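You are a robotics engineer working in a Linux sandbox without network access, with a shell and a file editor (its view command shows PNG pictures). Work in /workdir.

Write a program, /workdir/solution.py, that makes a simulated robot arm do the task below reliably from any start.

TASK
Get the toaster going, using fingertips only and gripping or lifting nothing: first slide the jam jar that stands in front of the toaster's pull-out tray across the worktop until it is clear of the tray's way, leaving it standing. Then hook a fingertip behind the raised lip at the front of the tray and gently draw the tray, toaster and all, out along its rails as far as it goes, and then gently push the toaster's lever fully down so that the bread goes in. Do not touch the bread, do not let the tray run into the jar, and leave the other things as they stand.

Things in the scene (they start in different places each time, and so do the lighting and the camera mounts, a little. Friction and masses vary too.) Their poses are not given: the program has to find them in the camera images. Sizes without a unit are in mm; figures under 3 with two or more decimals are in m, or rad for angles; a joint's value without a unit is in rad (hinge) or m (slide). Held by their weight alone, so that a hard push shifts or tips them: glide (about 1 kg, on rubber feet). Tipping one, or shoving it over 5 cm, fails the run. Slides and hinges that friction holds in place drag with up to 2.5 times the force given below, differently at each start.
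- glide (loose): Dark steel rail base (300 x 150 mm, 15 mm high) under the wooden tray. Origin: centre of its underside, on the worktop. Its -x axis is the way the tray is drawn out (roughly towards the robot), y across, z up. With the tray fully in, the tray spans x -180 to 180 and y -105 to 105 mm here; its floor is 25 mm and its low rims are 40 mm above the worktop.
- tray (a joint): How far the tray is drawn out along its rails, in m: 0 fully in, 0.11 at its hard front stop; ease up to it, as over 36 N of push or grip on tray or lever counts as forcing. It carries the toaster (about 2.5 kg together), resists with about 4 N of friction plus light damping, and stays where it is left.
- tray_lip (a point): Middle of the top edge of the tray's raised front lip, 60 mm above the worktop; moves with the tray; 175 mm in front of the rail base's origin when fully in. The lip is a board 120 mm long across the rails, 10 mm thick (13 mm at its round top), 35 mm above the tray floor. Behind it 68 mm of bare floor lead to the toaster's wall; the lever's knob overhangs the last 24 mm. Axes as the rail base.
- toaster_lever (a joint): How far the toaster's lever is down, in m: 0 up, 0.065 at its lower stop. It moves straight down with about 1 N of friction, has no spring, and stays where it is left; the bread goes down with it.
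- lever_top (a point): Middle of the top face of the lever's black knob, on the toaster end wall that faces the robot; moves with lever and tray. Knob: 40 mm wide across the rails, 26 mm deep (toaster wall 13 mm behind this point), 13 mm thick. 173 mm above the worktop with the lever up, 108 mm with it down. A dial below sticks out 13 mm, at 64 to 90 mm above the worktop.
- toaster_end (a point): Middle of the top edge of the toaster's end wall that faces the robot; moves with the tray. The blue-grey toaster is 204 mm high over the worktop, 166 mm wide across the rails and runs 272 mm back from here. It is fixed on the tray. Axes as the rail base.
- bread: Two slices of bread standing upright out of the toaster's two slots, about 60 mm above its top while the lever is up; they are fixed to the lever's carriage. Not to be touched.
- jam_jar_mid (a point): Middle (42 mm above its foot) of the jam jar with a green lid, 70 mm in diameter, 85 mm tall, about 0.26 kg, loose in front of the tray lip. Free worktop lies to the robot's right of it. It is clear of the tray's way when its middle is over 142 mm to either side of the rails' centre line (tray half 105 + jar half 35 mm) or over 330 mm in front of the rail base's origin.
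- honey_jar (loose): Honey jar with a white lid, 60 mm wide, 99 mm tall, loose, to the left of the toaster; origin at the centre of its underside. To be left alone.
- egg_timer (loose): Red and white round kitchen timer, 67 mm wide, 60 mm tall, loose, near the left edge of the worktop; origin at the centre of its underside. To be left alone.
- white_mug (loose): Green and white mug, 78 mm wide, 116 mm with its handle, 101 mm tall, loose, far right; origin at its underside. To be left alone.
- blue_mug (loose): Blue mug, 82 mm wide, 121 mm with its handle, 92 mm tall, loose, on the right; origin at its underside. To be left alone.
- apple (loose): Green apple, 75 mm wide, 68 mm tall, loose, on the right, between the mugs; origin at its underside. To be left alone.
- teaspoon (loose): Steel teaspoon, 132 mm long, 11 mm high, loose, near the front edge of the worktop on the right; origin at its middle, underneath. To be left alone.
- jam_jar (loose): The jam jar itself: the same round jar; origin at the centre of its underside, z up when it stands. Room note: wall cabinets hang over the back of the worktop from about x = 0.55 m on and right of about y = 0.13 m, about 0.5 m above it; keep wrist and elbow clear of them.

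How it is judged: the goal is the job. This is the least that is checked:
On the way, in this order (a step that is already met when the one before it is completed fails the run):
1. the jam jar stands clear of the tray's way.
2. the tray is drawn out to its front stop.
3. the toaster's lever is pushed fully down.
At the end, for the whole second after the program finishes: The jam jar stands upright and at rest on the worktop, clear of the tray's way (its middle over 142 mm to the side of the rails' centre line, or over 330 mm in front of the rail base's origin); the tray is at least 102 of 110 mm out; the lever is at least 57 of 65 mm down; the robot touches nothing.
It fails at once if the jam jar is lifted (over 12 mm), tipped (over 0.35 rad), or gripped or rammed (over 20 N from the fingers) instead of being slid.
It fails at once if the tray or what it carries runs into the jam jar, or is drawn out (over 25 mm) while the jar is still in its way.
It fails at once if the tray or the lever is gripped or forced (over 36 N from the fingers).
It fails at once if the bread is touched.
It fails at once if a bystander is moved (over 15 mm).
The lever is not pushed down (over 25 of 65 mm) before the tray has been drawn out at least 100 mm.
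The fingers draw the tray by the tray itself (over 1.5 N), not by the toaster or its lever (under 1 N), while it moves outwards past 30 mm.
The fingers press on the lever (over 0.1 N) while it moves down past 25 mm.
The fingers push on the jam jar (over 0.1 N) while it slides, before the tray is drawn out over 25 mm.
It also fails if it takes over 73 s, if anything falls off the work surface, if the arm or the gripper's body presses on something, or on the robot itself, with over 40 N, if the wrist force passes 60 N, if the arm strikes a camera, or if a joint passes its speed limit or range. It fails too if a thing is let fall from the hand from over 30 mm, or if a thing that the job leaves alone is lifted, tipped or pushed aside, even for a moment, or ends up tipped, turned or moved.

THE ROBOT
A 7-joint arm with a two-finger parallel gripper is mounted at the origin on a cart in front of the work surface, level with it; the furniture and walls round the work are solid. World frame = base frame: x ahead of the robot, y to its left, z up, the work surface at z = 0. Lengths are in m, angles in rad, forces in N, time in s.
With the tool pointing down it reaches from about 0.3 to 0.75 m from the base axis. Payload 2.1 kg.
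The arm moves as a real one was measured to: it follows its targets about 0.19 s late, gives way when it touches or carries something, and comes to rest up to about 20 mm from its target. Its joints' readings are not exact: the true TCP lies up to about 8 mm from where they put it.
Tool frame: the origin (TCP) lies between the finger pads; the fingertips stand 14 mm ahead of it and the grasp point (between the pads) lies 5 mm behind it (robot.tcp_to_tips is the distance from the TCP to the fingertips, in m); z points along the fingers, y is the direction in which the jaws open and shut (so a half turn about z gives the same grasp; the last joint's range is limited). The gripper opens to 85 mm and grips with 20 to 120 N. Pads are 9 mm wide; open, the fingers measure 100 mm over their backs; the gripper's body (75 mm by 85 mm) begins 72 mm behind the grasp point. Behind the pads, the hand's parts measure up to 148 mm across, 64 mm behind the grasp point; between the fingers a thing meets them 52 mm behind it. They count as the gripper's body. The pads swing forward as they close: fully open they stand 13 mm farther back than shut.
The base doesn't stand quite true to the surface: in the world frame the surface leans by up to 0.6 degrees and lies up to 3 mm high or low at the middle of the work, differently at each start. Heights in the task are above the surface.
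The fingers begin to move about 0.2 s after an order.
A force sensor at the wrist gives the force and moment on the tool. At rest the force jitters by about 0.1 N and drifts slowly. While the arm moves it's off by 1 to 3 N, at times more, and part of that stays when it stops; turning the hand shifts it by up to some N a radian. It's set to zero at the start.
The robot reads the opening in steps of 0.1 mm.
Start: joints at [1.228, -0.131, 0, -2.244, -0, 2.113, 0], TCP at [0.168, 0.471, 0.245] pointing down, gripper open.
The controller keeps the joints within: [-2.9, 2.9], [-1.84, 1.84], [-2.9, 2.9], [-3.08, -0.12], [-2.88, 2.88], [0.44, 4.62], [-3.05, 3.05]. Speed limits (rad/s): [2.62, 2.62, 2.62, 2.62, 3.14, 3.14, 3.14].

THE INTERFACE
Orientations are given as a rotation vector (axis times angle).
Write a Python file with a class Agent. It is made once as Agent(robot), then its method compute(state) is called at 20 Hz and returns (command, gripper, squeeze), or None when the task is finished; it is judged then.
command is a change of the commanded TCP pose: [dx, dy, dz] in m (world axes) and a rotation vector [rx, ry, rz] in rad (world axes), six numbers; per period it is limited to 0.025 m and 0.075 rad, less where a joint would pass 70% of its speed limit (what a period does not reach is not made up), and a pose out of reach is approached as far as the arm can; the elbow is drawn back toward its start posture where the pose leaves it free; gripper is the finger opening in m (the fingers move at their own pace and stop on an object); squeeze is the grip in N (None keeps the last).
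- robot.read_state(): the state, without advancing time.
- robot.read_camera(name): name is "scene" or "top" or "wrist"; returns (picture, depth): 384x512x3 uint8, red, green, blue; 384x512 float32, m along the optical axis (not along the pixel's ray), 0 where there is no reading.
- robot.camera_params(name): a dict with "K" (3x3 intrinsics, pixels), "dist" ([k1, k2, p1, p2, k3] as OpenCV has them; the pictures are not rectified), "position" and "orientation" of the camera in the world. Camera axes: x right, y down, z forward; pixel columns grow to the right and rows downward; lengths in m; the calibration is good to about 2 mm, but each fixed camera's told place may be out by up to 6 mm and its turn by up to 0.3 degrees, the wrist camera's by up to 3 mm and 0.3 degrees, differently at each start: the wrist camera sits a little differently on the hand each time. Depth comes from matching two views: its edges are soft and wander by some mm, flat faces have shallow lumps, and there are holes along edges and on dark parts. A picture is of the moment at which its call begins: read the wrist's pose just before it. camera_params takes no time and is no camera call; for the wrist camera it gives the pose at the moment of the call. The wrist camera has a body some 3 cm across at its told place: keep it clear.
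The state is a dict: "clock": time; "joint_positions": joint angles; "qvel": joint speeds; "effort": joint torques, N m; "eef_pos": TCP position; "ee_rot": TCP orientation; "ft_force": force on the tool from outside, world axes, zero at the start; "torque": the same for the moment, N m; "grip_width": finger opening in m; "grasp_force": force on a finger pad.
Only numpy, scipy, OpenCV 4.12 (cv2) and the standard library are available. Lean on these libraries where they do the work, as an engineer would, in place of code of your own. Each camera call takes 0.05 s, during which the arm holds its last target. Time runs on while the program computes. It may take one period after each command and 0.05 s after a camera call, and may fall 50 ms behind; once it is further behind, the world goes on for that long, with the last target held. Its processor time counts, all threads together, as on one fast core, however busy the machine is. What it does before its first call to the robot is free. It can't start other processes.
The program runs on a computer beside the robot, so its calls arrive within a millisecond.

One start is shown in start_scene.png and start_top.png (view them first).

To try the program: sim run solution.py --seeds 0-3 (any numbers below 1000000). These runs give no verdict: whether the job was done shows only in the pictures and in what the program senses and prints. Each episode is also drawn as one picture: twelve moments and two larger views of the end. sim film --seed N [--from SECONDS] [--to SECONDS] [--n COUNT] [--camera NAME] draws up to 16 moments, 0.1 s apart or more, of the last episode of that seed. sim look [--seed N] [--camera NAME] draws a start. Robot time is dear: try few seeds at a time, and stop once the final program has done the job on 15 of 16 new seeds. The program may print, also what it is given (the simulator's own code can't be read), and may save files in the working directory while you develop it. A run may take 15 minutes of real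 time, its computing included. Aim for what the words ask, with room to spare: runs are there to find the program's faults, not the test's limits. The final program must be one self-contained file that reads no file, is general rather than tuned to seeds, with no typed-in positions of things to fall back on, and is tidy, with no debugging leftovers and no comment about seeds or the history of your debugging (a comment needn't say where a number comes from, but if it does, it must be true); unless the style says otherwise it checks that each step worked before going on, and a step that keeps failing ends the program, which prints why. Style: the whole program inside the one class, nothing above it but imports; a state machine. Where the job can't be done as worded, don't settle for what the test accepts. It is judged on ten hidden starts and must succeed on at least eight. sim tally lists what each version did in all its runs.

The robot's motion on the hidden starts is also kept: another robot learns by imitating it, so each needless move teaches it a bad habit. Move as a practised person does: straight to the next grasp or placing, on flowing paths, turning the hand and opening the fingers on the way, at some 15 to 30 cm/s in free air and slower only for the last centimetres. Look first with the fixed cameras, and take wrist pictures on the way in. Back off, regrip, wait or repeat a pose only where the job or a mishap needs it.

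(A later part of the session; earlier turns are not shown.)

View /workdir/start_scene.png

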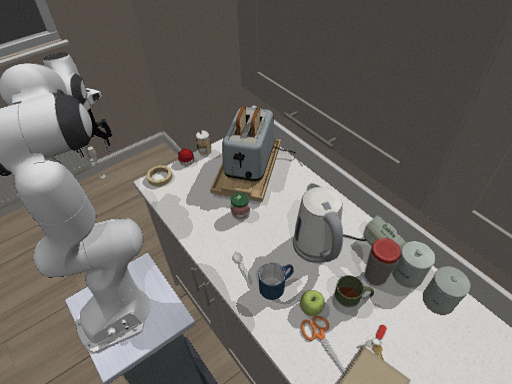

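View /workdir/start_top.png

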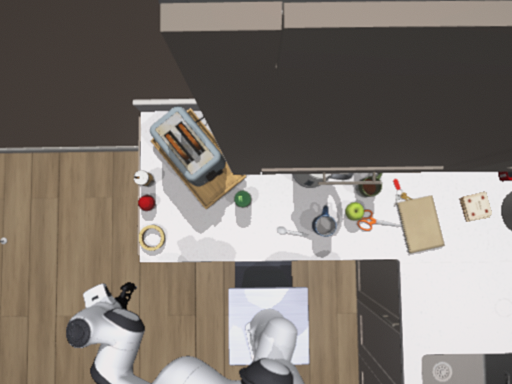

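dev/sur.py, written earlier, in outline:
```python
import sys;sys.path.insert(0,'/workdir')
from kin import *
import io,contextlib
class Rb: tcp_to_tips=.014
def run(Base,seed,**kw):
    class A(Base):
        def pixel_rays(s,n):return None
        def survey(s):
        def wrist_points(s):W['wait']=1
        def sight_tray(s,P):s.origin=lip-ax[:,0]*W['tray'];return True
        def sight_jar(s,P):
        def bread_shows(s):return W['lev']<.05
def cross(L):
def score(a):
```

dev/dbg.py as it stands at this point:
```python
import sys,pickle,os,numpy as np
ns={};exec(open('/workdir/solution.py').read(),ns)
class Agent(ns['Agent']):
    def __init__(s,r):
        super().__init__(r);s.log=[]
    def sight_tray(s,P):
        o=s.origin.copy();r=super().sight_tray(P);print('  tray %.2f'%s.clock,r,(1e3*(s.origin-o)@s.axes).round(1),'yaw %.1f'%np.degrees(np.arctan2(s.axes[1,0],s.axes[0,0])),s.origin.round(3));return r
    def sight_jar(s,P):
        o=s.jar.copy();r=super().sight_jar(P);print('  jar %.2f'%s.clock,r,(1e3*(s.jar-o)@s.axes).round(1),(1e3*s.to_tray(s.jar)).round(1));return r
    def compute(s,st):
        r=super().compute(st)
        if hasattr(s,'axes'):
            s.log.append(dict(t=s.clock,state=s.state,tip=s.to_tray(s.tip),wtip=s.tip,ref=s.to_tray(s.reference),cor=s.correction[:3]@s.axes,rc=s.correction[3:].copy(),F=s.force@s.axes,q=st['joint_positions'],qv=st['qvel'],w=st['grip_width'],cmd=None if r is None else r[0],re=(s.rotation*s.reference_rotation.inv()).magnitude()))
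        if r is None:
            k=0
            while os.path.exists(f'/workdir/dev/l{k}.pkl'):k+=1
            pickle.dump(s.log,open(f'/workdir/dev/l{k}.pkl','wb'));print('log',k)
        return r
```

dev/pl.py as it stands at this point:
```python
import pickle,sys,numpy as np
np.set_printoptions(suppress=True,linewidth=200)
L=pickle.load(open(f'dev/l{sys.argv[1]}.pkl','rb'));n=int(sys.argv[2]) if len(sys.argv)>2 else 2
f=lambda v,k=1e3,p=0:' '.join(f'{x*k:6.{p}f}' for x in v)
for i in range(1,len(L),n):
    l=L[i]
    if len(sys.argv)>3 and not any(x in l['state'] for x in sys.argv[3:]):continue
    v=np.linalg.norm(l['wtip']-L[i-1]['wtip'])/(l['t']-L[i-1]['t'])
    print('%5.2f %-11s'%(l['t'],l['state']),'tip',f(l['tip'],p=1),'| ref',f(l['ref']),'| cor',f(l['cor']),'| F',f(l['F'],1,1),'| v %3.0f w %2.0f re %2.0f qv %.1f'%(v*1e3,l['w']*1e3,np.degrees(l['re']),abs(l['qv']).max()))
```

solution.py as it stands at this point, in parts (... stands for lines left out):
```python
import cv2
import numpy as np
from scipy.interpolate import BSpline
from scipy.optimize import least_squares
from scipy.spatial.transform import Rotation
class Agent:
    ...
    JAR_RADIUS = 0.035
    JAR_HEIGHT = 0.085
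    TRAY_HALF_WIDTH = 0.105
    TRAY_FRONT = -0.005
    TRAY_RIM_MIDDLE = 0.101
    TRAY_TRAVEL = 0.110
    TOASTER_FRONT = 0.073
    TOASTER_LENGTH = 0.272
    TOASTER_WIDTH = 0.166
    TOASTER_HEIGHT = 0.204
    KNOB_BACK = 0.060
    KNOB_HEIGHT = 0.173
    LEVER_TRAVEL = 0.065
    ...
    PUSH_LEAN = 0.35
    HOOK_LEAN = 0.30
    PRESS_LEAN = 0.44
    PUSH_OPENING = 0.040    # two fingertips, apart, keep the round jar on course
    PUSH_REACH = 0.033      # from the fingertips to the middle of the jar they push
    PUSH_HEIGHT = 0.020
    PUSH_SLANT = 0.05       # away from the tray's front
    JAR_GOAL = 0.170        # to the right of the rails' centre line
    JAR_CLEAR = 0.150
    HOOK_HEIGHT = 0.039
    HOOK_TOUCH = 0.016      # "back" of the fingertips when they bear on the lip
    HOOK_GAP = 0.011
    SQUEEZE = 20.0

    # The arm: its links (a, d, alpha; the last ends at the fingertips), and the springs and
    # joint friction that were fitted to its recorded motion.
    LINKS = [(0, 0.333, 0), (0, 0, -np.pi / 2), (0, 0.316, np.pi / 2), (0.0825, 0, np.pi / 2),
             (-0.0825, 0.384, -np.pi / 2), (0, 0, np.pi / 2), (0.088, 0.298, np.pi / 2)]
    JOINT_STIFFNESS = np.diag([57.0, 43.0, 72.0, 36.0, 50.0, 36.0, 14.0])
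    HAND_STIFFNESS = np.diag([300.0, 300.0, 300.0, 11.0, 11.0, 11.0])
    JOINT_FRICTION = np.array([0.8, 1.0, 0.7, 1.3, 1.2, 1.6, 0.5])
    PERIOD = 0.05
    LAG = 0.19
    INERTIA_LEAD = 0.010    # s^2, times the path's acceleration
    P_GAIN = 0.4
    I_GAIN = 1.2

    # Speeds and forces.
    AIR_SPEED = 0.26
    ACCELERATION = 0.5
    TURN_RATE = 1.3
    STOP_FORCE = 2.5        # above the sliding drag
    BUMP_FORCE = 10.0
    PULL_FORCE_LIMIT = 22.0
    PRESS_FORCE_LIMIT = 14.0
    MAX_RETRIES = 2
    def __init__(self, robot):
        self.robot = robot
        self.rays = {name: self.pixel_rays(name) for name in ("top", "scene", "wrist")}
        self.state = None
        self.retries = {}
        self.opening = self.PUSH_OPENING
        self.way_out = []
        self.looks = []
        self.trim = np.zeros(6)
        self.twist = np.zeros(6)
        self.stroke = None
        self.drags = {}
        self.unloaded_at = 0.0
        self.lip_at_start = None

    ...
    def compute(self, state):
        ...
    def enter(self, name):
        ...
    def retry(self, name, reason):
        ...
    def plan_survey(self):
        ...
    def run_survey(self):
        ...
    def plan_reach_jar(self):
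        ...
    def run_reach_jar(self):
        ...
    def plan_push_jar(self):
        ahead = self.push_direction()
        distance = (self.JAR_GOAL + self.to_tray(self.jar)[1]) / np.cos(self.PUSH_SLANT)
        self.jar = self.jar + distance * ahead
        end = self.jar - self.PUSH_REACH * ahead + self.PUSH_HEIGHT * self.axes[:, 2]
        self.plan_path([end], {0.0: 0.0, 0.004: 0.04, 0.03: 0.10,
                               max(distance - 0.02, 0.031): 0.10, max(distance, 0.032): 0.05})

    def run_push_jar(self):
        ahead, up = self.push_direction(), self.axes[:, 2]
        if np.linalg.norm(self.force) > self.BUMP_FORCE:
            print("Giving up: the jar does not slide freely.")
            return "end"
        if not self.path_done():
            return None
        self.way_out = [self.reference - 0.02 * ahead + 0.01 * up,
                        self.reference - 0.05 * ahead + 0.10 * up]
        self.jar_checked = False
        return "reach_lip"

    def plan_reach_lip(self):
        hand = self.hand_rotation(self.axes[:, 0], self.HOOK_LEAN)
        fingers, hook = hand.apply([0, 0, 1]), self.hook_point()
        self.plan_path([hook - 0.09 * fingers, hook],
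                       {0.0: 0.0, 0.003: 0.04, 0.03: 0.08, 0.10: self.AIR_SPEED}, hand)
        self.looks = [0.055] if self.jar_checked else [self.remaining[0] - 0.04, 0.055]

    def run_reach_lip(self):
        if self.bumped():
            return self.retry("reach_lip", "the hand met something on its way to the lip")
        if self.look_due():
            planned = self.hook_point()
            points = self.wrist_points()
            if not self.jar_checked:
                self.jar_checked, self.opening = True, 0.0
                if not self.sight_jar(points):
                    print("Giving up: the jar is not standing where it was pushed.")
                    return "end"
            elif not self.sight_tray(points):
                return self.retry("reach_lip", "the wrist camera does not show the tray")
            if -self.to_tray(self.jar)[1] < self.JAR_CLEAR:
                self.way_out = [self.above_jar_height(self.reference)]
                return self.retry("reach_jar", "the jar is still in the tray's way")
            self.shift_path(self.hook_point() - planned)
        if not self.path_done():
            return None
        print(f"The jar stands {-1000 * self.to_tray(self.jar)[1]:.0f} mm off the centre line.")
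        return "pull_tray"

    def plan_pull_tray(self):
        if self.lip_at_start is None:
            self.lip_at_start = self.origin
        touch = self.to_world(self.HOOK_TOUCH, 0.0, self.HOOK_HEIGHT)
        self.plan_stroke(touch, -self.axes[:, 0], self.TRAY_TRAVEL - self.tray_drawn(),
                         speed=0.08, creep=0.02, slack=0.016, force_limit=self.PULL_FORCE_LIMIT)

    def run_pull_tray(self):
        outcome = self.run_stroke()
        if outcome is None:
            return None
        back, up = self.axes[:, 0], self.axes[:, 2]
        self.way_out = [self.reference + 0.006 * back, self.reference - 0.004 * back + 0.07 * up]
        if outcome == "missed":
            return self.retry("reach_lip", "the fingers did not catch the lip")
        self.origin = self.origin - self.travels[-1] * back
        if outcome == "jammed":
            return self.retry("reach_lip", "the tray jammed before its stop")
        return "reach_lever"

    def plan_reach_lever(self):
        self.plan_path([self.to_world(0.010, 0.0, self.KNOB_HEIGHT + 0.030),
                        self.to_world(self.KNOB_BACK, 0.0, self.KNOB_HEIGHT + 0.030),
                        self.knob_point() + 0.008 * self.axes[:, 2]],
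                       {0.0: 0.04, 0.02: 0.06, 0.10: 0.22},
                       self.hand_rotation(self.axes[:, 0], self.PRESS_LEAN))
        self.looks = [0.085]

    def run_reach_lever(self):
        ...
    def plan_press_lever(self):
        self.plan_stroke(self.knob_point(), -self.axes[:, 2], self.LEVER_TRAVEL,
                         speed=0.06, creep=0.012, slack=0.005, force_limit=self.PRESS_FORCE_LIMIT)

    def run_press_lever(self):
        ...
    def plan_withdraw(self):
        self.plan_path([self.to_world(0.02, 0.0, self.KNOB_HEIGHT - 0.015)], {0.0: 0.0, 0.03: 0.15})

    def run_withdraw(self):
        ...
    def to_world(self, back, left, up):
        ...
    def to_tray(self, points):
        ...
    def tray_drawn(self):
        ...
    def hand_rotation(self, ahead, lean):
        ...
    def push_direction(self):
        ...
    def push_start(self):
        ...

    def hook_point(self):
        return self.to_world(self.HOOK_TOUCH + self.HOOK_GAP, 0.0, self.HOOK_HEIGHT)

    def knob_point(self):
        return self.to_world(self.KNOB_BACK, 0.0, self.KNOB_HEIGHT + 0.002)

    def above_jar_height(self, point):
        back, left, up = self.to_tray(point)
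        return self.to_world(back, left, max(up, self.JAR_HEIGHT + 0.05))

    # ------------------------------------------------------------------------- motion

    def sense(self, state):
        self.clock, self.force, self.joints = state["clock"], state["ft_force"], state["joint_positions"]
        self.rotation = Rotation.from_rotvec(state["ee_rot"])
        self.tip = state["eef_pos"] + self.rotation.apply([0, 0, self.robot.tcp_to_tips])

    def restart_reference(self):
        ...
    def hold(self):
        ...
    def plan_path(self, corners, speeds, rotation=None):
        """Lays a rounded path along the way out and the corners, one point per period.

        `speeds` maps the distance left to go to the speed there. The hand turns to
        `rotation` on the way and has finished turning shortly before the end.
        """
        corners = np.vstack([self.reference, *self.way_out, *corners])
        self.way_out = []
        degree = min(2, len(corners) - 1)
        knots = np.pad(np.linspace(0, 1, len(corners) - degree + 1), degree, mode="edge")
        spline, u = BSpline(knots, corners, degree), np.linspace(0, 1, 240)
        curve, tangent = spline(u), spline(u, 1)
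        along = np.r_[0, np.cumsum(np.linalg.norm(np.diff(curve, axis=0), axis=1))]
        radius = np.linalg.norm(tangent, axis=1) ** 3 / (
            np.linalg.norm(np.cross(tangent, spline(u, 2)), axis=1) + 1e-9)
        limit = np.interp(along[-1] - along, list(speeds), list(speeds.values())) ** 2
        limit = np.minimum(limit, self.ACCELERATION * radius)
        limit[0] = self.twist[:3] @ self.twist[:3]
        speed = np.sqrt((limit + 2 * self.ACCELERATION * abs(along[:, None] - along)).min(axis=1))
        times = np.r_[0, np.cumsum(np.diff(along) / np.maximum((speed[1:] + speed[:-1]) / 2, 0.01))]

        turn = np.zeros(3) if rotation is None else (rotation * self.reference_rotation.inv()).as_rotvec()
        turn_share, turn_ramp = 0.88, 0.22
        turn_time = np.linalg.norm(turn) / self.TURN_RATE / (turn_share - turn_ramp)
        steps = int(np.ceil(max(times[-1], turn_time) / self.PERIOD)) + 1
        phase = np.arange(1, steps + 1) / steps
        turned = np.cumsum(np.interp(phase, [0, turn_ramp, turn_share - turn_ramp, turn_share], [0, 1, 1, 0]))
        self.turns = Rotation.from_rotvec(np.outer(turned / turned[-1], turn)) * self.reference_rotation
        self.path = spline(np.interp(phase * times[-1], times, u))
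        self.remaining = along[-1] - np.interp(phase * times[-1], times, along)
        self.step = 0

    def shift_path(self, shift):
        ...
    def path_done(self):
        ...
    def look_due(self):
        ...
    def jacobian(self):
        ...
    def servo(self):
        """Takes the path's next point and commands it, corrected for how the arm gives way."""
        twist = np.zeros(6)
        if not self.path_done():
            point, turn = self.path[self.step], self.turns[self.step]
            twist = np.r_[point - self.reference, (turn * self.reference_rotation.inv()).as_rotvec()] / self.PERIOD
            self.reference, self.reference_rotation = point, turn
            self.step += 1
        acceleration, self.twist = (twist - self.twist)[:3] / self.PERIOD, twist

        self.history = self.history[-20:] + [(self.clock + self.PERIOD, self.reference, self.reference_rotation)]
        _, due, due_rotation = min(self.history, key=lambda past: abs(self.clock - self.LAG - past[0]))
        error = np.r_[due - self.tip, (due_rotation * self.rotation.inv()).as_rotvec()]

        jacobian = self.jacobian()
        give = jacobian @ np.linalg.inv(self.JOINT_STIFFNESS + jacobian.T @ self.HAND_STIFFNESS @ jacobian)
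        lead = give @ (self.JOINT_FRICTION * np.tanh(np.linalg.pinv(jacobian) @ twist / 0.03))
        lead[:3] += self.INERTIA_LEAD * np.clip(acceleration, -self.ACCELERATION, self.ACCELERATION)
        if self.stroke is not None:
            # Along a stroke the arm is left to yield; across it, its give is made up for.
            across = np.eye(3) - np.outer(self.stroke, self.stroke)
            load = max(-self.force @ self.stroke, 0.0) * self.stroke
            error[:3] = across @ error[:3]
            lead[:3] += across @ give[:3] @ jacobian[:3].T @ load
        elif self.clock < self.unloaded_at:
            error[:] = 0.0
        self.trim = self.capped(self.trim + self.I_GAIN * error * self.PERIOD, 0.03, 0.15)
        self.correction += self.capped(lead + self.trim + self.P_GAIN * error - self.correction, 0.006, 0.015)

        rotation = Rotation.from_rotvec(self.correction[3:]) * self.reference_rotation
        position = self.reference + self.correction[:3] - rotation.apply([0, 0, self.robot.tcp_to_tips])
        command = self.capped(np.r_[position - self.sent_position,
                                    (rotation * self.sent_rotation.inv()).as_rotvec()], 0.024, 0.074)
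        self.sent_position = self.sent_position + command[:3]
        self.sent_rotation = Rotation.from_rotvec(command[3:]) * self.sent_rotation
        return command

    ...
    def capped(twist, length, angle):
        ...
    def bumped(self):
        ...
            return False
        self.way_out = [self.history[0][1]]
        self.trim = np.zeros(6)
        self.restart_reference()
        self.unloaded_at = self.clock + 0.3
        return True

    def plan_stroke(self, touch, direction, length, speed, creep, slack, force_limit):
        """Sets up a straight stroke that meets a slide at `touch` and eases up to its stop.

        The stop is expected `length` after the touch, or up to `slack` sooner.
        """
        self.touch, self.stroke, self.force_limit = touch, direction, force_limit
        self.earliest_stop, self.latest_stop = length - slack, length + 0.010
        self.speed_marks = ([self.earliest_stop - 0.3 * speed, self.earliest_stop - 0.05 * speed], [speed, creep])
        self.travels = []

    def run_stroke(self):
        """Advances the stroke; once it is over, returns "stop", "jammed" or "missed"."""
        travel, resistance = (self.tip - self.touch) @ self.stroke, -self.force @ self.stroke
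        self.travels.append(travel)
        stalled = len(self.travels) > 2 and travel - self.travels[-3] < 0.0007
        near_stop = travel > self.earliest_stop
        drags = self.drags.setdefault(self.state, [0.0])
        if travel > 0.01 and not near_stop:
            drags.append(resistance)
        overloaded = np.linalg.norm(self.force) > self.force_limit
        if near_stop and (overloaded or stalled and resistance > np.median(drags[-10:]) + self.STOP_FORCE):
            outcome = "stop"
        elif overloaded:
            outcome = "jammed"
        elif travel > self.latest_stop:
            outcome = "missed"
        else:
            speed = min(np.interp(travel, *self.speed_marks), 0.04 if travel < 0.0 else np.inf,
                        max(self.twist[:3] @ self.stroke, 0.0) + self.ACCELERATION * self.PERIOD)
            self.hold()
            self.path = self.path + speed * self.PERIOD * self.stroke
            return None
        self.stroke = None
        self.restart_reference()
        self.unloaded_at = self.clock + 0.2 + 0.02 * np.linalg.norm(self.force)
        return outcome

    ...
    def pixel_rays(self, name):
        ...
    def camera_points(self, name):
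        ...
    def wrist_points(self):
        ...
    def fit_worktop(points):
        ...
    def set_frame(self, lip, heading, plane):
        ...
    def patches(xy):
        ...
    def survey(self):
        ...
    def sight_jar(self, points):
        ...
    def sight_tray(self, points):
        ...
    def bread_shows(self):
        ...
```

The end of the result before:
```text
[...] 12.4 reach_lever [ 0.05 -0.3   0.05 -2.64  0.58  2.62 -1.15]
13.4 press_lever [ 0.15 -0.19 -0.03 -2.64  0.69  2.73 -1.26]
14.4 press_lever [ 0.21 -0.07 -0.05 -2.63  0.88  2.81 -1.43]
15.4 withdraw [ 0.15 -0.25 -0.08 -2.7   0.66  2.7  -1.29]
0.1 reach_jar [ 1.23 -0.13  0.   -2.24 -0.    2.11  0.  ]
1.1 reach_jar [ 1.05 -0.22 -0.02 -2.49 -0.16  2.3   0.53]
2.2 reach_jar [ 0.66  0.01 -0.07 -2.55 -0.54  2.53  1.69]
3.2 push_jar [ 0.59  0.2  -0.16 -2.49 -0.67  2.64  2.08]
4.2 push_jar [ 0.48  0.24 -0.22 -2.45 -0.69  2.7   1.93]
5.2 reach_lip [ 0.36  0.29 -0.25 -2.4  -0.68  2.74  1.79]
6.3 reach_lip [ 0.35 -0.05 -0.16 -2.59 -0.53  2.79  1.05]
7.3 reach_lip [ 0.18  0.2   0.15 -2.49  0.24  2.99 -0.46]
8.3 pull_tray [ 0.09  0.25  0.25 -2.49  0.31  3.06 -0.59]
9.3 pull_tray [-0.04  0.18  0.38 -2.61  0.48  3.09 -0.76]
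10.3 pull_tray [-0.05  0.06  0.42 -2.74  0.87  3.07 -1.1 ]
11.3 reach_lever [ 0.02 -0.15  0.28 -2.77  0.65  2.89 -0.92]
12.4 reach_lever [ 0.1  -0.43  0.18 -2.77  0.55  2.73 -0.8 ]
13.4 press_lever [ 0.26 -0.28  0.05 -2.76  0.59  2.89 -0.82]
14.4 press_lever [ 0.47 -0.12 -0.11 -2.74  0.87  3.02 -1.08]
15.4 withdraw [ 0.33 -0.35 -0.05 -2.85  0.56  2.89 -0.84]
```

```bash
cd /workdir; sim film --seed 2 --from 10.2 --to 10.9 --n 2 --camera top; sim film --seed 2 --from 10.2 --to 10.9 --n 2 --camera scene; python3 -c "
import cv2,glob
for f in sorted(glob.glob('pics/part*')):print(f,cv2.imread(f).shape)"
```

```text
picture: /workdir/pics/part_1_2.png
picture: /workdir/pics/part_2_2.png
pics/part_0_1.png (900, 1200, 3)
pics/part_1_2.png (450, 1200, 3)
pics/part_2_2.png (450, 1200, 3)
```

```bash
cd /workdir; python3 -c "
import cv2,numpy as np
im=cv2.imread('pics/part_1_2.png');a,b=im[:,:600],im[:,600:]
c=lambda x:cv2.resize(x[110:260,140:320],None,fx=4,fy=4,interpolation=cv2.INTER_CUBIC)
cv2.imwrite('dev/o.png',np.hstack([c(a),c(b),c(np.clip(128+2*(b.astype(int)-a),0,255).astype(np.uint8))]))"
```

View /workdir/dev/o.png

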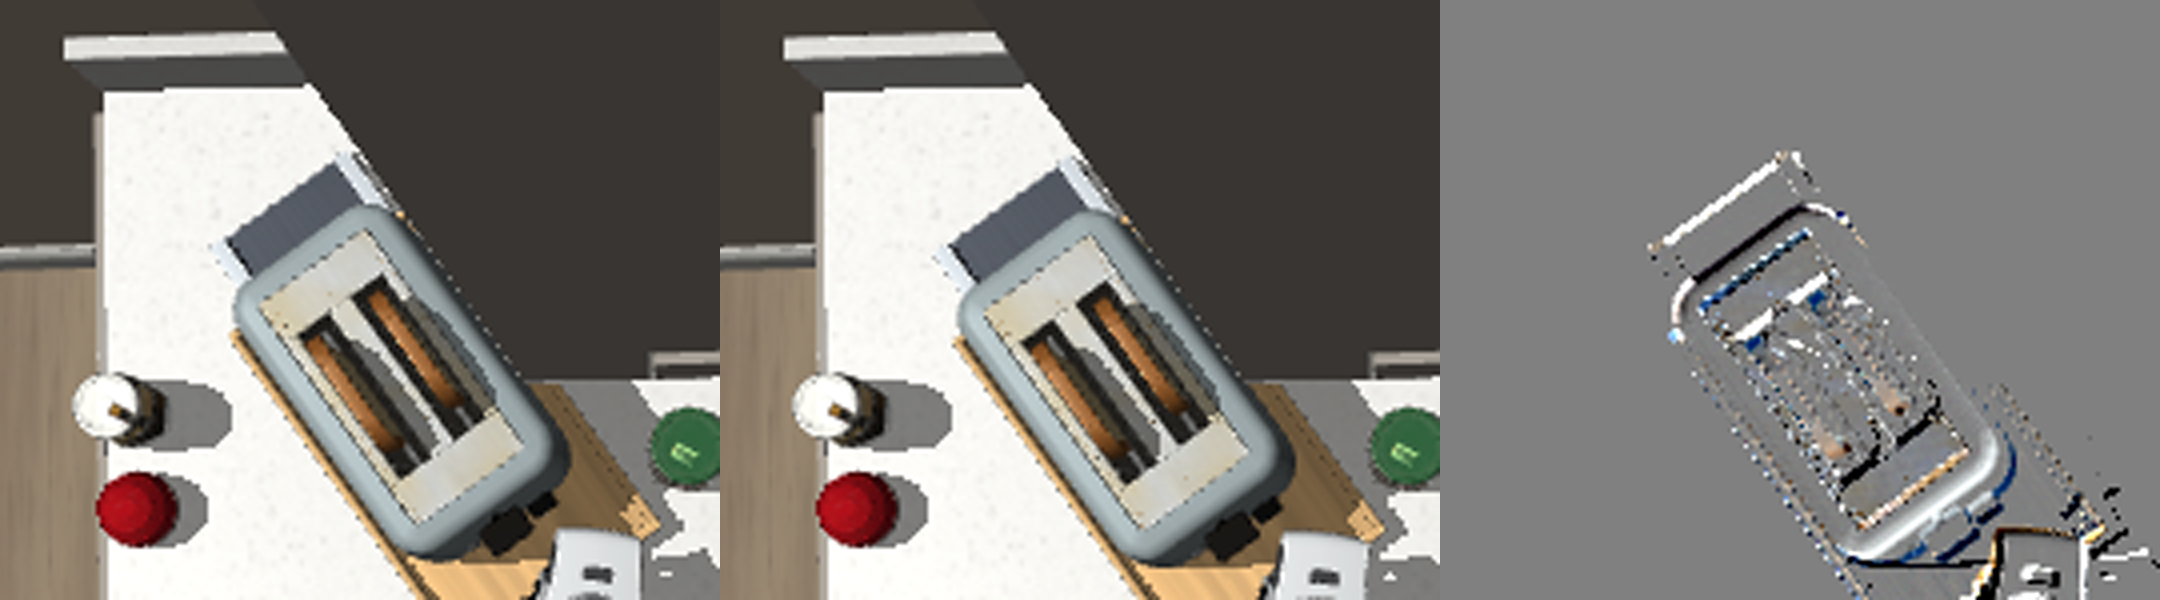

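```bash
cd /workdir; python3 - <<'E'
s=open('solution.py').read()
def rep(a,b):
    global s
    assert s.count(a)==1,a
    s=s.replace(a,b)
def between(a,b,new):
    global s
    i=s.index(a);j=s.index(b,i);s=s[:i]+new+s[j:]
rep('JAR_GOAL = 0.170','JAR_GOAL = 0.172')
rep('HOOK_TOUCH = 0.016 ','HOOK_TOUCH = 0.018 ')
rep('''    HOOK_GAP = 0.011
''','''    HOOK_GAP = 0.012
    HOOK_BEARING = 0.45     # downward force per N of pull, so that the rail base keeps its grip
''')
rep('''    I_GAIN = 1.2
''','''    I_GAIN = 1.2
    FORCE_GAIN = 0.001      # m/s per N of unwanted force across a stroke
''')
rep('''        self.lip_at_start = None
''','''        self.jar_checked = False
        self.lip_at_start = None
''')
rep('''{0.0: 0.0, 0.004: 0.04, 0.03: 0.10,''','''{0.0: 0.0, 0.001: 0.04, 0.025: 0.10,''')
rep('''{0.0: 0.0, 0.003: 0.04, 0.03: 0.08, 0.10: self.AIR_SPEED}''','''{0.0: 0.0, 0.001: 0.04, 0.03: 0.08, 0.10: self.AIR_SPEED}''')
rep('''{0.0: 0.0, 0.03: 0.15}''','''{0.0: 0.0, 0.001: 0.16}''')
rep('turn_share, turn_ramp = 0.88, 0.22','turn_share, turn_ramp = 0.83, 0.2')
rep('''                self.way_out = [self.above_jar_height(self.reference)]
''','''                self.way_out = [self.to_world(self.to_tray(self.jar)[0], self.to_tray(self.reference)[1],
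                                              self.JAR_HEIGHT + 0.05)]
''')
between('    def above_jar_height','    # ------------------------------------------------------------------------- motion','')
between('        touch = self.to_world(self.HOOK_TOUCH','    def plan_reach_lever','''        touch = self.to_world(self.HOOK_TOUCH, 0.0, self.HOOK_HEIGHT)
        self.plan_stroke(touch, -self.axes[:, 0], self.TRAY_TRAVEL - self.tray_drawn(), slack=0.015,
                         speed=0.075, creep=0.02, force_limit=self.PULL_FORCE_LIMIT,
                         bearing=-self.HOOK_BEARING * self.axes[:, 2])

    def run_pull_tray(self):
        outcome = self.run_stroke()
        if outcome is None:
            return None
        back, up = self.axes[:, 0], self.axes[:, 2]
        self.origin = self.origin - max(self.travels[-1], 0.0) * back
        self.way_out = [self.reference + 0.006 * back, self.reference - 0.004 * back + 0.07 * up]
        if outcome in ("jammed", "slipped"):
            return self.retry("reach_lip", f"the pull {outcome} at {1000 * self.travels[-1]:.0f} mm")
        if outcome == "overran":
            print("The tray went its full way with no firm stop: the rail base may have slid along.")
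        return "reach_lever"

''')
rep('''self.LEVER_TRAVEL,
                         speed=0.06, creep=0.012, slack=0.005, force_limit=self.PRESS_FORCE_LIMIT)''','''self.LEVER_TRAVEL, slack=0.005,
                         speed=0.06, creep=0.012, force_limit=self.PRESS_FORCE_LIMIT, bearing=np.zeros(3))''')
rep('''            load = max(-self.force @ self.stroke, 0.0) * self.stroke
            error[:3] = across @ error[:3]
''','''            load = max(-self.force @ self.stroke, 0.0) * (self.stroke + self.bearing)
            error[:3] = across @ error[:3]
            self.trim[:3] += self.FORCE_GAIN * across @ (load + self.force) * self.PERIOD
''')
between('    def plan_stroke','        self.stroke = None\n        self.restart','''    def plan_stroke(self, touch, direction, length, slack, speed, creep, force_limit, bearing):
        """Sets up a straight stroke that meets a slide at `touch` and creeps up to its stop.

        The stop is expected `length` after the touch, or up to `slack` sooner. `bearing` is
        the force to exert across the stroke for each newton along it.
        """
        self.touch, self.stroke, self.bearing, self.force_limit = touch, direction, bearing, force_limit
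        self.earliest_stop, self.latest_stop = length - slack, length + 0.008
        self.speed_marks = (self.earliest_stop - np.array([0.33, 0.10]) * speed, [speed, creep])
        self.travels = []

    def run_stroke(self):
        """Advances the stroke; once it is over, returns "stop", "jammed", "slipped" or "overran"."""
        travel, resistance = (self.tip - self.touch) @ self.stroke, -self.force @ self.stroke
        self.travels.append(travel)
        stalled = len(self.travels) > 2 and travel - self.travels[-3] < 0.0009
        near_stop = travel > self.earliest_stop
        drags = self.drags.setdefault(self.state, [0.0])
        if travel > 0.01 and not near_stop:
            drags.append(resistance)
        overloaded = np.linalg.norm(self.force) > self.force_limit
        if near_stop and (overloaded or stalled and resistance > np.median(drags[-8:]) + self.STOP_FORCE):
            outcome = "stop"
        elif overloaded:
            outcome = "jammed"
        elif travel > 0.0 and np.linalg.norm(self.tip - self.touch - travel * self.stroke) > 0.016:
            outcome = "slipped"
        elif travel > self.latest_stop:
            outcome = "overran"
        else:
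            touching = travel > 0.0 or resistance > self.STOP_FORCE
            speed = min(np.interp(travel, *self.speed_marks), np.inf if touching else 0.045,
                        max(self.twist[:3] @ self.stroke, 0.0) + self.ACCELERATION * self.PERIOD)
            self.hold()
            self.path = self.path + speed * self.PERIOD * self.stroke
            return None
''')
open('solution.py','w').write(s)
E
sed -i 's/<.016:/<.018:/; s/pen=.016/pen=.018/; s/k\*(.016/k*(.018/' dev/sur.py
export OMP_NUM_THREADS=1 OPENBLAS_NUM_THREADS=1; python3 -c "
import sys;sys.path.insert(0,'dev')
from sur import *
from solution import Agent
table(Agent,[{}],range(12))"; sim run dev/dbg.py --seeds 2-3; python3 dev/pl.py 3 2 lip pull press withdraw;  python3 dev/pl.py 4 2 pull press
```

```text
[ 6.8  2.6 11.3  6.   6.8  4.6  4.3  3.3 15.1 12.4  6.3  0. ] {}
seed 2: ran (16.2 s)
  peaks (forces smoothed over 0.04 s; joint_speed as a share of its limit): {'wrist_N': 12.66, 'joint_speed': 0.66}
  printed:
      tray 1.95 True [10.2  0.8  0. ] yaw 34.0 [0.511 0.175 0.003]
      jar 1.95 True [ 0.7 -6.1  1.9] [-64.7 -31.2   0. ]
      tray 2.45 True [-1.3 -2.  -0. ] yaw 34.8 [0.511 0.173 0.003]
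      jar 2.45 True [-1.6 -1.2  0.2] [-65.5 -29.3  -0. ]
      jar 5.40 True [ 0.3  4.6 -0. ] [ -72.4 -167.4    0. ]
      tray 6.55 True [ 0.7 -0.7  0. ] yaw 34.2 [0.512 0.172 0.003]
    The jar stands 167 mm off the centre line.
      tray 10.95 True [-1.8  0.8 -0. ] yaw 33.9 [0.422 0.112 0.002]
    The tray is at its stop, drawn by 108 mm.
    The lever is at its stop, 65 mm down.
      tray 14.80 True [ 0.1 -0.1 -0. ] yaw 34.0 [0.423 0.112 0.002]
    The bread is in; the tray is still drawn by 108 mm.
    log 4
seed 3: ran (16.5 s, 0.05 s of it while the program computed)
  peaks (forces smoothed over 0.04 s; joint_speed as a share of its limit): {'wrist_N': 11.56, 'joint_speed': 0.66}
  printed:
      tray 2.00 True [15.1  3.9  0. ] yaw 40.7 [0.516 0.156 0.001]
      jar 2.00 True [7.2 2.6 3. ] [-76.2  -5.3   0. ]
      tray 2.50 True [ 0.5 -1.5 -0. ] yaw 41.8 [0.517 0.155 0.001]
      jar 2.50 True [ 0.1 -0.6 -0.5] [-76.7  -2.9   0. ]
      jar 5.70 True [ 0.5  7.6 -0.3] [ -84.7 -164.4    0. ]
      tray 6.85 True [-2.4 -4.   0. ] yaw 40.9 [0.518 0.15  0.   ]
    The jar stands 162 mm off the centre line.
      tray 11.15 True [-3.6 -1.  -0. ] yaw 40.8 [ 0.435  0.077 -0.001]
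    The tray is at its stop, drawn by 111 mm.
    The lever is at its stop, 66 mm down.
      tray 15.10 True [-0.3 -0.4  0. ] yaw 40.9 [ 0.435  0.077 -0.001]
    The bread is in; the tray is still drawn by 111 mm.
    log 3
seed 2 drawn, picture: /workdir/pics/film_14_2.png
seed 3 drawn, picture: /workdir/pics/film_14_3.png
2 run
 5.40 reach_lip   tip  -83.3 -132.1   20.0 | ref    -83   -136     22 | cor      1      7      7 | F   -0.1   -0.3    0.1 | v  49 w 40 re  1 qv 0.1
 5.50 reach_lip   tip  -83.3 -134.0   20.2 | ref    -83   -129     27 | cor      1      4      8 | F   -1.0   -0.5   -0.8 | v   7 w 40 re  3 qv 0.1
 5.60 reach_lip   tip  -80.8 -132.2   20.5 | ref    -83   -121     37 | cor     -1      0      9 | F   -0.1   -0.5   -0.8 | v  38 w 40 re  6 qv 0.3
 5.70 reach_lip   tip  -78.9 -129.1   23.5 | ref    -82   -113     53 | cor     -2     -0      9 | F    0.1    0.6   -0.2 | v  49 w 40 re  9 qv 0.5
 5.85 reach_lip   tip  -78.6 -125.2   35.1 | ref    -82   -105     72 | cor     -2      1      6 | F   -0.9   -0.3   -0.7 | v  99 w 40 re 11 qv 0.5
 5.95 reach_lip   tip  -78.5 -121.4   46.5 | ref    -81    -99     88 | cor      0      8      3 | F    0.0   -0.6   -0.9 | v 131 w 40 re 14 qv 1.1
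 6.05 reach_lip   tip  -76.3 -113.8   60.3 | ref    -76    -90    101 | cor     -1      8      3 | F   -1.4   -0.7    0.5 | v 166 w 27 re 15 qv 1.6
 6.15 reach_lip   tip  -73.5 -103.8   75.5 | ref    -69    -79    111 | cor     -3      7      5 | F   -1.5   -0.8   -0.7 | v 189 w 12 re 15 qv 1.8
 6.25 reach_lip   tip  -70.9  -93.4   90.9 | ref    -58    -66    118 | cor     -1      9      5 | F   -0.3    1.0    0.2 | v 185 w  0 re 16 qv 1.6
 6.35 reach_lip   tip  -67.5  -83.1  104.9 | ref    -44    -50    122 | cor     -2      6      3 | F   -0.1    0.9   -0.8 | v 174 w  0 re 16 qv 1.6
 6.45 reach_lip   tip  -60.7  -70.2  115.7 | ref    -30    -36    122 | cor     -2     -2     -4 | F   -1.0   -1.3    0.1 | v 190 w  0 re 16 qv 1.6
 6.55 reach_lip   tip  -50.2  -54.3  121.7 | ref    -18    -25    117 | cor      2     -7     -4 | F   -1.0    1.1    0.2 | v 200 w  0 re 16 qv 1.8
 6.65 reach_lip   tip  -39.0  -39.6  122.1 | ref     -7    -16    109 | cor      5     -7     -3 | F    1.1    1.1   -0.7 | v 177 w  0 re 16 qv 1.9
 6.75 reach_lip   tip  -29.2  -28.3  119.2 | ref      4     -9     97 | cor      5     -8     -1 | F    0.9    0.1    0.7 | v 146 w  0 re 16 qv 1.8
 6.85 reach_lip   tip  -15.3  -16.0  112.9 | ref     14     -1     84 | cor      5     -7      4 | F   -0.5    0.3   -0.8 | v 150 w  0 re 16 qv 2.0
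 7.00 reach_lip   tip   -0.4   -4.9  100.3 | ref     18     -0     74 | cor      7     -6      1 | F    0.5   -0.6   -0.5 | v 138 w  0 re 12 qv 1.4
 7.10 reach_lip   tip    6.6   -0.5   91.7 | ref     21     -0     67 | cor      8     -6     -2 | F    1.1   -0.3   -0.7 | v 116 w  0 re 10 qv 1.5
 7.20 reach_lip   tip   12.4    1.9   82.5 | ref     23     -1     61 | cor      8     -7     -2 | F   -0.3   -0.1   -0.5 | v 111 w  0 re  7 qv 1.4
 7.30 reach_lip   tip   16.7    1.6   72.5 | ref     25     -1     55 | cor      8     -6     -2 | F   -0.2   -0.2   -1.0 | v 109 w  0 re  4 qv 1.0
 7.40 reach_lip   tip   19.4   -0.4   62.9 | ref     27     -0     49 | cor      8     -5     -1 | F   -0.4   -0.2   -1.1 | v  99 w  0 re  2 qv 0.4
 7.50 reach_lip   tip   21.9   -1.6   55.0 | ref     28     -0     45 | cor      8     -4     -0 | F    0.4   -1.2   -0.7 | v  78 w  0 re  1 qv 0.2
 7.60 reach_lip   tip   24.5   -1.1   49.1 | ref     29     -0     41 | cor      8     -4      1 | F   -0.4   -0.6   -0.3 | v  60 w  0 re  1 qv 0.2
 7.70 reach_lip   tip   26.9    0.3   44.9 | ref     30      0     39 | cor      7     -4     -0 | F   -0.3   -0.4   -0.5 | v  48 w  0 re  0 qv 0.1
 7.80 pull_tray   tip   28.3    1.5   41.8 | ref     29     -0     39 | cor     -2     -2      5 | F   -0.9   -0.3   -0.4 | v  31 w  0 re  0 qv 0.1
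 7.90 pull_tray   tip   28.3    1.9   40.0 | ref     24      0     39 | cor     -3     -3      6 | F   -0.4   -0.0   -0.3 | v  15 w  0 re  0 qv 0.0
 8.00 pull_tray   tip   27.8    1.3   39.9 | ref     20      0     39 | cor     -3     -2      5 | F   -0.2    0.1   -0.1 | v  11 w  0 re  0 qv 0.3
 8.10 pull_tray   tip   25.6   -0.0   38.9 | ref     15      0     39 | cor     -3     -2      6 | F   -0.2   -0.3   -0.2 | v  33 w  0 re  0 qv 0.2
 8.20 pull_tray   tip   21.8   -0.9   37.1 | ref     11      0     39 | cor     -3     -2      7 | F   -1.0   -0.2   -0.8 | v  45 w  0 re  0 qv 0.1
 8.30 pull_tray   tip   20.9   -0.7   37.3 | ref      3      0     39 | cor     -4     -2      1 | F    3.4   -0.6   -2.0 | v   9 w -0 re  0 qv 0.1
 8.40 pull_tray   tip   20.3   -0.7   37.8 | ref     -4      0     39 | cor     -3     -2     -3 | F    5.6   -1.5   -2.3 | v   8 w  0 re  1 qv 0.3
 8.50 pull_tray   tip   18.5   -0.8   37.4 | ref    -12      0     39 | cor     -3     -2     -2 | F    5.3    0.3    2.6 | v  19 w -0 re  1 qv 0.2
 8.60 pull_tray   tip   15.6   -0.8   37.6 | ref    -19      0     39 | cor     -3     -2     -5 | F    6.8    0.2    1.6 | v  35 w -0 re  1 qv 0.1
 8.70 pull_tray   tip   10.4   -0.8   37.5 | ref    -27      0     39 | cor     -3     -2     -4 | F    6.3    0.7    2.8 | v  57 w -0 re  1 qv 0.1
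 8.80 pull_tray   tip    4.0   -0.8   37.4 | ref    -34      0     39 | cor     -3     -1     -3 | F    6.0    0.8    2.7 | v  66 w -0 re  1 qv 0.2
 8.90 pull_tray   tip   -3.3   -0.8   37.5 | ref    -42      0     39 | cor     -3     -1     -3 | F    6.0   -0.2    1.5 | v  75 w -0 re  1 qv 0.2
 9.00 pull_tray   tip  -11.1   -0.7   37.5 | ref    -49      0     39 | cor     -3     -1     -3 | F    6.3   -0.7    1.7 | v  79 w -0 re  1 qv 0.3
 9.10 pull_tray   tip  -19.1   -0.7   37.5 | ref    -57      0     39 | cor     -3     -1     -4 | F    6.8   -0.3    1.8 | v  80 w -0 re  1 qv 0.3
 9.20 pull_tray   tip  -27.0   -0.7   37.5 | ref    -64      0     39 | cor     -3     -1     -2 | F    5.9    0.0    2.3 | v  78 w -0 re  1 qv 0.3
 9.30 pull_tray   tip  -34.7   -0.8   37.6 | ref    -72      0     39 | cor     -4     -0     -1 | F    5.5    0.2    2.3 | v  76 w -0 re  0 qv 0.3
 9.40 pull_tray   tip  -42.4   -0.8   37.6 | ref    -79      0     39 | cor     -4      0     -1 | F    5.6    0.4    1.3 | v  78 w -0 re  0 qv 0.3
 9.50 pull_tray   tip  -50.3   -0.9   37.7 | ref    -87      0     39 | cor     -4      1     -1 | F    5.9   -0.6    2.0 | v  79 w -0 re  0 qv 0.3
 9.60 pull_tray   tip  -58.2   -1.0   37.7 | ref    -93      0     39 | cor     -1      2     -1 | F    5.8    0.9    1.5 | v  79 w -0 re  0 qv 0.3
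 9.70 pull_tray   tip  -65.8   -1.0   37.7 | ref    -96      0     39 | cor     -1      2      0 | F    5.0    0.4    1.1 | v  74 w -0 re  0 qv 0.3
 9.80 pull_tray   tip  -72.2   -0.8   37.8 | ref    -99      0     39 | cor     -3      2     -0 | F    5.2   -0.0   -0.0 | v  59 w -0 re  0 qv 0.2
 9.90 pull_tray   tip  -77.2   -0.9   37.8 | ref   -101      0     39 | cor     -3      2     -0 | F    5.0   -0.5    0.8 | v  47 w -0 re  0 qv 0.2
10.00 pull_tray   tip  -81.2   -0.9   37.8 | ref   -103      0     39 | cor     -3      2     -1 | F    5.3    0.1   -0.2 | v  38 w -0 re  0 qv 0.2
10.10 pull_tray   tip  -84.6   -0.9   37.8 | ref   -105      0     39 | cor     -3      2     -1 | F    5.6    0.7    0.3 | v  33 w -0 re  0 qv 0.2
10.20 pull_tray   tip  -87.5   -0.9   37.7 | ref   -107      0     39 | cor     -3      2     -0 | F    5.0    0.9    1.2 | v  27 w -0 re  0 qv 0.2
10.30 pull_tray   tip  -89.0   -0.8   38.0 | ref   -109      0     39 | cor     -3      3     -5 | F    8.2   -0.8   -3.2 | v   8 w  0 re  0 qv 0.1
12.35 press_lever tip   54.1    1.5  187.0 | ref     60      0    182 | cor      3     -2     -1 | F    0.0   -0.1   -0.4 | v  65 w  0 re  0 qv 0.2
12.45 press_lever tip   54.3    2.1  181.8 | ref     60      0    177 | cor      4     -3     -2 | F    0.1   -0.4   -1.1 | v  49 w  0 re  1 qv 0.1
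12.55 press_lever tip   55.6    1.7  179.5 | ref     60      0    173 | cor      4     -4     -1 | F   -0.4   -0.2   -0.1 | v  31 w  0 re  0 qv 0.2
12.65 press_lever tip   57.6    1.4  176.8 | ref     60      0    168 | cor      4     -4     -1 | F   -0.3   -0.5   -0.2 | v  35 w  0 re  1 qv 0.2
12.75 press_lever tip   58.6    1.4  173.5 | ref     60      0    163 | cor      2     -3     -4 | F   -2.3   -0.1    1.6 | v  33 w -0 re  1 qv 0.1
12.85 press_lever tip   58.7    1.3  170.3 | ref     60      0    157 | cor      2     -3     -1 | F   -2.4    0.7    1.8 | v  31 w -0 re  0 qv 0.2
12.95 press_lever tip   58.8    1.2  166.6 | ref     60      0    151 | cor      2     -4     -1 | F   -1.1    0.4    1.7 | v  41 w -0 re  0 qv 0.2
13.05 press_lever tip   58.9    1.3  162.1 | ref     60      0    145 | cor      2     -4     -1 | F   -2.1    0.5    1.8 | v  46 w -0 re  0 qv 0.2
13.15 press_lever tip   59.0    1.3  156.9 | ref     60      0    139 | cor      3     -5     -0 | F   -2.0    0.1    1.6 | v  53 w -0 re  0 qv 0.2
13.25 press_lever tip   59.0    1.3  151.2 | ref     60      0    133 | cor      4     -5     -0 | F   -2.8    0.5    1.6 | v  59 w -0 re  0 qv 0.2
13.35 press_lever tip   58.9    1.3  145.1 | ref     60      0    127 | cor      4     -5      0 | F   -1.4    0.1    2.4 | v  61 w -0 re  0 qv 0.3
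13.45 press_lever tip   58.7    1.4  139.3 | ref     60      0    121 | cor      5     -6      0 | F   -0.1   -0.2    1.9 | v  58 w -0 re  0 qv 0.3
13.55 press_lever tip   58.8    1.5  133.8 | ref     60      0    115 | cor      6     -7      1 | F   -1.1    0.1    1.1 | v  54 w -0 re  0 qv 0.3
13.65 press_lever tip   58.8    1.5  128.4 | ref     60      0    111 | cor      5     -7      3 | F   -0.6   -0.2    1.6 | v  55 w -0 re  0 qv 0.3
13.75 press_lever tip   58.8    1.4  122.8 | ref     60      0    109 | cor      3     -5      2 | F   -2.4    0.3    2.6 | v  55 w -0 re  0 qv 0.2
13.85 press_lever tip   58.7    1.4  118.0 | ref     60      0    107 | cor      4     -5      1 | F   -1.2   -0.3    1.4 | v  45 w -0 re  0 qv 0.2
13.95 press_lever tip   58.6    1.6  114.6 | ref     60      0    106 | cor      4     -5      1 | F   -0.3    0.0    1.7 | v  29 w -0 re  0 qv 0.2
14.05 press_lever tip   58.6    1.5  112.4 | ref     60      0    105 | cor      4     -5      1 | F   -1.1    0.9    2.0 | v  21 w -0 re  0 qv 0.2
14.15 press_lever tip   58.6    1.5  110.7 | ref     60      0    104 | cor      4     -6      1 | F   -1.1    0.5    1.8 | v  15 w -0 re  0 qv 0.1
14.25 press_lever tip   58.6    1.5  109.5 | ref     60      0    103 | cor      4     -6      1 | F   -1.2    0.5    2.2 | v  12 w -0 re  0 qv 0.1
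14.35 withdraw    tip   58.8    1.4  109.2 | ref     58      1    111 | cor     -0     -3      4 | F   -4.3    1.2    5.8 | v   0 w -0 re  0 qv 0.1
14.45 withdraw    tip   58.7    1.2  109.3 | ref     55      1    117 | cor     -5      1     10 | F   -3.4    2.5    4.2 | v   4 w -0 re  0 qv 0.1
14.55 withdraw    tip   58.8    0.5  110.4 | ref     49      1    125 | cor     -5      1     10 | F   -0.2    0.5   -0.9 | v  18 w  0 re  0 qv 0.7
14.65 withdraw    tip   57.7   -1.1  114.2 | ref     41      1    136 | cor     -5      2      8 | F   -0.2   -0.5   -0.8 | v  52 w  0 re  1 qv 0.6
14.75 withdraw    tip   54.1   -3.2  120.9 | ref     32      1    145 | cor     -2      3      4 | F    1.0    0.8   -0.5 | v  88 w  0 re  1 qv 0.6
14.85 withdraw    tip   48.1   -4.8  129.6 | ref     25      0    152 | cor     -2      5      4 | F   -1.3   -0.9    0.3 | v 111 w  0 re  1 qv 0.4
14.95 withdraw    tip   41.1   -4.6  138.4 | ref     21      0    157 | cor     -3      5      5 | F   -0.2    0.1   -0.4 | v 111 w  0 re  1 qv 0.5
15.05 withdraw    tip   34.0   -3.0  146.3 | ref     20     -0    158 | cor     -3      3      6 | F   -1.6   -0.2   -0.5 | v 107 w  0 re  0 qv 0.4
 7.45 pull_tray   tip   27.7    1.1   43.0 | ref     30     -0     39 | cor      4     -2      4 | F   -0.0   -0.3   -0.2 | v  41 w  0 re  0 qv 0.1
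 7.55 pull_tray   tip   28.3    1.9   40.7 | ref     27     -0     39 | cor     -6     -2      6 | F   -0.2   -0.2   -0.0 | v  22 w  0 re  0 qv 0.1
 7.65 pull_tray   tip   28.0    1.7   39.9 | ref     22     -0     39 | cor     -2     -2      5 | F   -0.1   -0.1    0.3 | v   5 w  0 re  0 qv 0.1
 7.75 pull_tray   tip   27.1    0.7   39.6 | ref     18     -0     39 | cor     -2     -2      5 | F   -0.2   -0.2   -0.4 | v  21 w  0 re  0 qv 0.2
 7.85 pull_tray   tip   24.0   -0.4   37.9 | ref     13     -0     39 | cor     -2     -2      6 | F   -1.1   -0.3   -0.2 | v  41 w  0 re  0 qv 0.1
 7.95 pull_tray   tip   19.9   -1.1   36.1 | ref      9     -0     39 | cor     -2     -1      7 | F   -0.9   -0.3   -0.1 | v  45 w  0 re  0 qv 0.1
 8.05 pull_tray   tip   18.9   -0.9   36.7 | ref      1     -0     39 | cor     -3     -2      1 | F    3.7   -0.9   -1.5 | v  13 w  0 re  0 qv 0.1
 8.15 pull_tray   tip   18.4   -0.7   37.9 | ref     -6     -0     39 | cor     -2     -2     -7 | F    7.8   -1.5   -3.5 | v  12 w  0 re  1 qv 0.3
 8.25 pull_tray   tip   17.5   -0.7   37.8 | ref    -14     -0     39 | cor     -3     -2     -6 | F    7.5    0.0    0.6 | v  13 w  0 re  1 qv 0.2
 8.35 pull_tray   tip   16.2   -0.7   37.6 | ref    -21     -0     39 | cor     -3     -2     -7 | F    8.2    0.3    3.3 | v  13 w -0 re  2 qv 0.2
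 8.45 pull_tray   tip   13.2   -0.7   37.7 | ref    -29     -0     39 | cor     -3     -2     -9 | F    9.0   -0.8    2.3 | v  38 w -0 re  2 qv 0.1
 8.55 pull_tray   tip    7.9   -0.7   37.6 | ref    -36     -0     39 | cor     -3     -2     -8 | F    9.0    0.2    3.2 | v  56 w -0 re  2 qv 0.1
 8.65 pull_tray   tip    1.4   -0.6   37.6 | ref    -44     -0     39 | cor     -3     -2     -8 | F    8.7   -0.4    3.1 | v  67 w -0 re  2 qv 0.2
 8.75 pull_tray   tip   -5.9   -0.6   37.6 | ref    -51     -0     39 | cor     -3     -2     -8 | F    9.1   -0.3    2.5 | v  74 w -0 re  1 qv 0.2
 8.85 pull_tray   tip  -13.6   -0.5   37.7 | ref    -59     -0     39 | cor     -3     -2     -7 | F    8.1    0.2    3.5 | v  78 w -0 re  1 qv 0.3
 8.95 pull_tray   tip  -21.4   -0.5   37.7 | ref    -66     -0     39 | cor     -3     -2     -6 | F    7.9    0.3    2.2 | v  78 w -0 re  1 qv 0.3
 9.05 pull_tray   tip  -29.4   -0.4   37.7 | ref    -74     -0     39 | cor     -3     -2     -6 | F    7.9   -0.4    3.0 | v  80 w -0 re  1 qv 0.3
 9.15 pull_tray   tip  -37.4   -0.4   37.8 | ref    -81     -0     39 | cor     -3     -2     -7 | F    8.3   -1.5    1.1 | v  80 w  0 re  1 qv 0.4
 9.25 pull_tray   tip  -45.4   -0.4   37.8 | ref    -89     -0     39 | cor     -3     -2     -8 | F    8.9   -0.2    1.7 | v  80 w  0 re  1 qv 0.5
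 9.35 pull_tray   tip  -53.2   -0.3   37.8 | ref    -96     -0     39 | cor     -3     -2     -7 | F    8.9   -0.4    3.6 | v  77 w -0 re  0 qv 0.5
 9.45 pull_tray   tip  -60.7   -0.4   37.9 | ref   -102     -0     39 | cor     -1     -1     -6 | F    8.4   -0.1    2.8 | v  74 w -0 re  0 qv 0.5
 9.55 pull_tray   tip  -67.5   -0.6   38.0 | ref   -105     -0     39 | cor     -1     -0     -6 | F    7.9    1.1    2.0 | v  66 w -0 re  0 qv 0.2
 9.65 pull_tray   tip  -73.3   -0.7   38.0 | ref   -107     -0     39 | cor     -3     -0     -6 | F    8.0    0.7    2.2 | v  56 w -0 re  0 qv 0.1
 9.75 pull_tray   tip  -78.2   -0.6   38.0 | ref   -109     -0     39 | cor     -3      0     -6 | F    7.9    1.1    1.7 | v  47 w -0 re  0 qv 0.3
 9.85 pull_tray   tip  -82.2   -0.6   38.0 | ref   -111     -0     39 | cor     -3      1     -5 | F    7.5    1.5    1.9 | v  37 w -0 re  0 qv 0.3
 9.95 pull_tray   tip  -85.3   -0.5   38.1 | ref   -113     -0     39 | cor     -3      1     -5 | F    7.2    0.9    1.1 | v  29 w -0 re  0 qv 0.2
10.05 pull_tray   tip  -87.5   -0.6   38.2 | ref   -115     -0     39 | cor     -3      1    -10 | F   10.4    0.5   -1.2 | v  19 w  0 re  0 qv 0.1
12.10 press_lever tip   53.9    0.4  190.2 | ref     60      0    183 | cor      2     -1      4 | F   -0.3    0.1   -0.7 | v  70 w  0 re  1 qv 0.2
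12.20 press_lever tip   54.7    0.1  184.0 | ref     60      0    179 | cor      4     -2     -6 | F    0.0   -1.1    0.0 | v  59 w  0 re  1 qv 0.2
12.30 press_lever tip   54.8    0.7  180.2 | ref     60      0    175 | cor      5     -3     -2 | F   -0.2   -0.4    0.1 | v  27 w  0 re  1 qv 0.2
12.40 press_lever tip   57.1    0.0  178.2 | ref     60      0    170 | cor      4     -2     -2 | F   -0.0    0.1    0.6 | v  33 w  0 re  0 qv 0.2
12.50 press_lever tip   58.6   -0.1  175.1 | ref     60      0    166 | cor      3     -2     -2 | F   -1.6   -0.9    1.0 | v  35 w -0 re  0 qv 0.2
12.60 press_lever tip   59.1   -0.2  171.8 | ref     60      0    160 | cor      2     -2     -2 | F   -2.0   -0.2    1.0 | v  33 w -0 re  0 qv 0.2
12.70 press_lever tip   59.4   -0.2  168.1 | ref     60      0    154 | cor      1     -2     -2 | F   -1.8   -1.0    2.3 | v  39 w -0 re  0 qv 0.2
12.80 press_lever tip   59.3   -0.2  163.5 | ref     60      0    148 | cor      2     -2     -1 | F   -0.3    0.0    1.6 | v  47 w -0 re  1 qv 0.2
12.90 press_lever tip   59.3   -0.2  158.7 | ref     60      0    142 | cor      3     -3     -1 | F   -1.0   -0.1    1.2 | v  49 w -0 re  1 qv 0.2
13.00 press_lever tip   59.3   -0.2  153.4 | ref     60      0    136 | cor      3     -3     -1 | F   -1.1   -0.6    1.2 | v  54 w -0 re  1 qv 0.2
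13.10 press_lever tip   59.2   -0.3  147.6 | ref     60      0    130 | cor      4     -3     -1 | F   -0.0   -0.6    1.4 | v  59 w -0 re  0 qv 0.2
13.20 press_lever tip   59.2   -0.2  141.7 | ref     60      0    124 | cor      6     -4     -0 | F   -0.3   -1.0    1.1 | v  59 w -0 re  0 qv 0.3
13.30 press_lever tip   59.0   -0.2  135.8 | ref     60      0    118 | cor      7     -4      0 | F    0.8    0.0    1.5 | v  58 w  0 re  0 qv 0.3
13.40 press_lever tip   59.0   -0.2  130.2 | ref     60      0    113 | cor      7     -4      2 | F   -0.0   -1.3    1.2 | v  56 w  0 re  0 qv 0.4
13.50 press_lever tip   59.1   -0.3  124.6 | ref     60      0    110 | cor      6     -4      2 | F   -0.6   -0.9    1.3 | v  56 w  0 re  0 qv 0.3
13.60 press_lever tip   59.0   -0.3  119.5 | ref     60      0    109 | cor      5     -3      1 | F   -1.0   -1.0    1.0 | v  49 w -0 re  0 qv 0.3
13.70 press_lever tip   59.0   -0.3  115.6 | ref     60      0    108 | cor      6     -3      0 | F   -0.1   -1.5    0.9 | v  36 w  0 re  0 qv 0.2
13.80 press_lever tip   58.9   -0.3  112.9 | ref     60      0    106 | cor      6     -3      1 | F   -0.2   -1.4    1.0 | v  25 w  0 re  0 qv 0.3
13.90 press_lever tip   59.0   -0.3  110.9 | ref     60      0    105 | cor      6     -3      1 | F   -0.3   -1.3    1.4 | v  19 w  0 re  0 qv 0.2
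14.00 press_lever tip   59.2   -0.4  109.7 | ref     60      0    104 | cor      1     -2      1 | F   -4.8   -0.2    6.2 | v   8 w -0 re  0 qv 0.1
```

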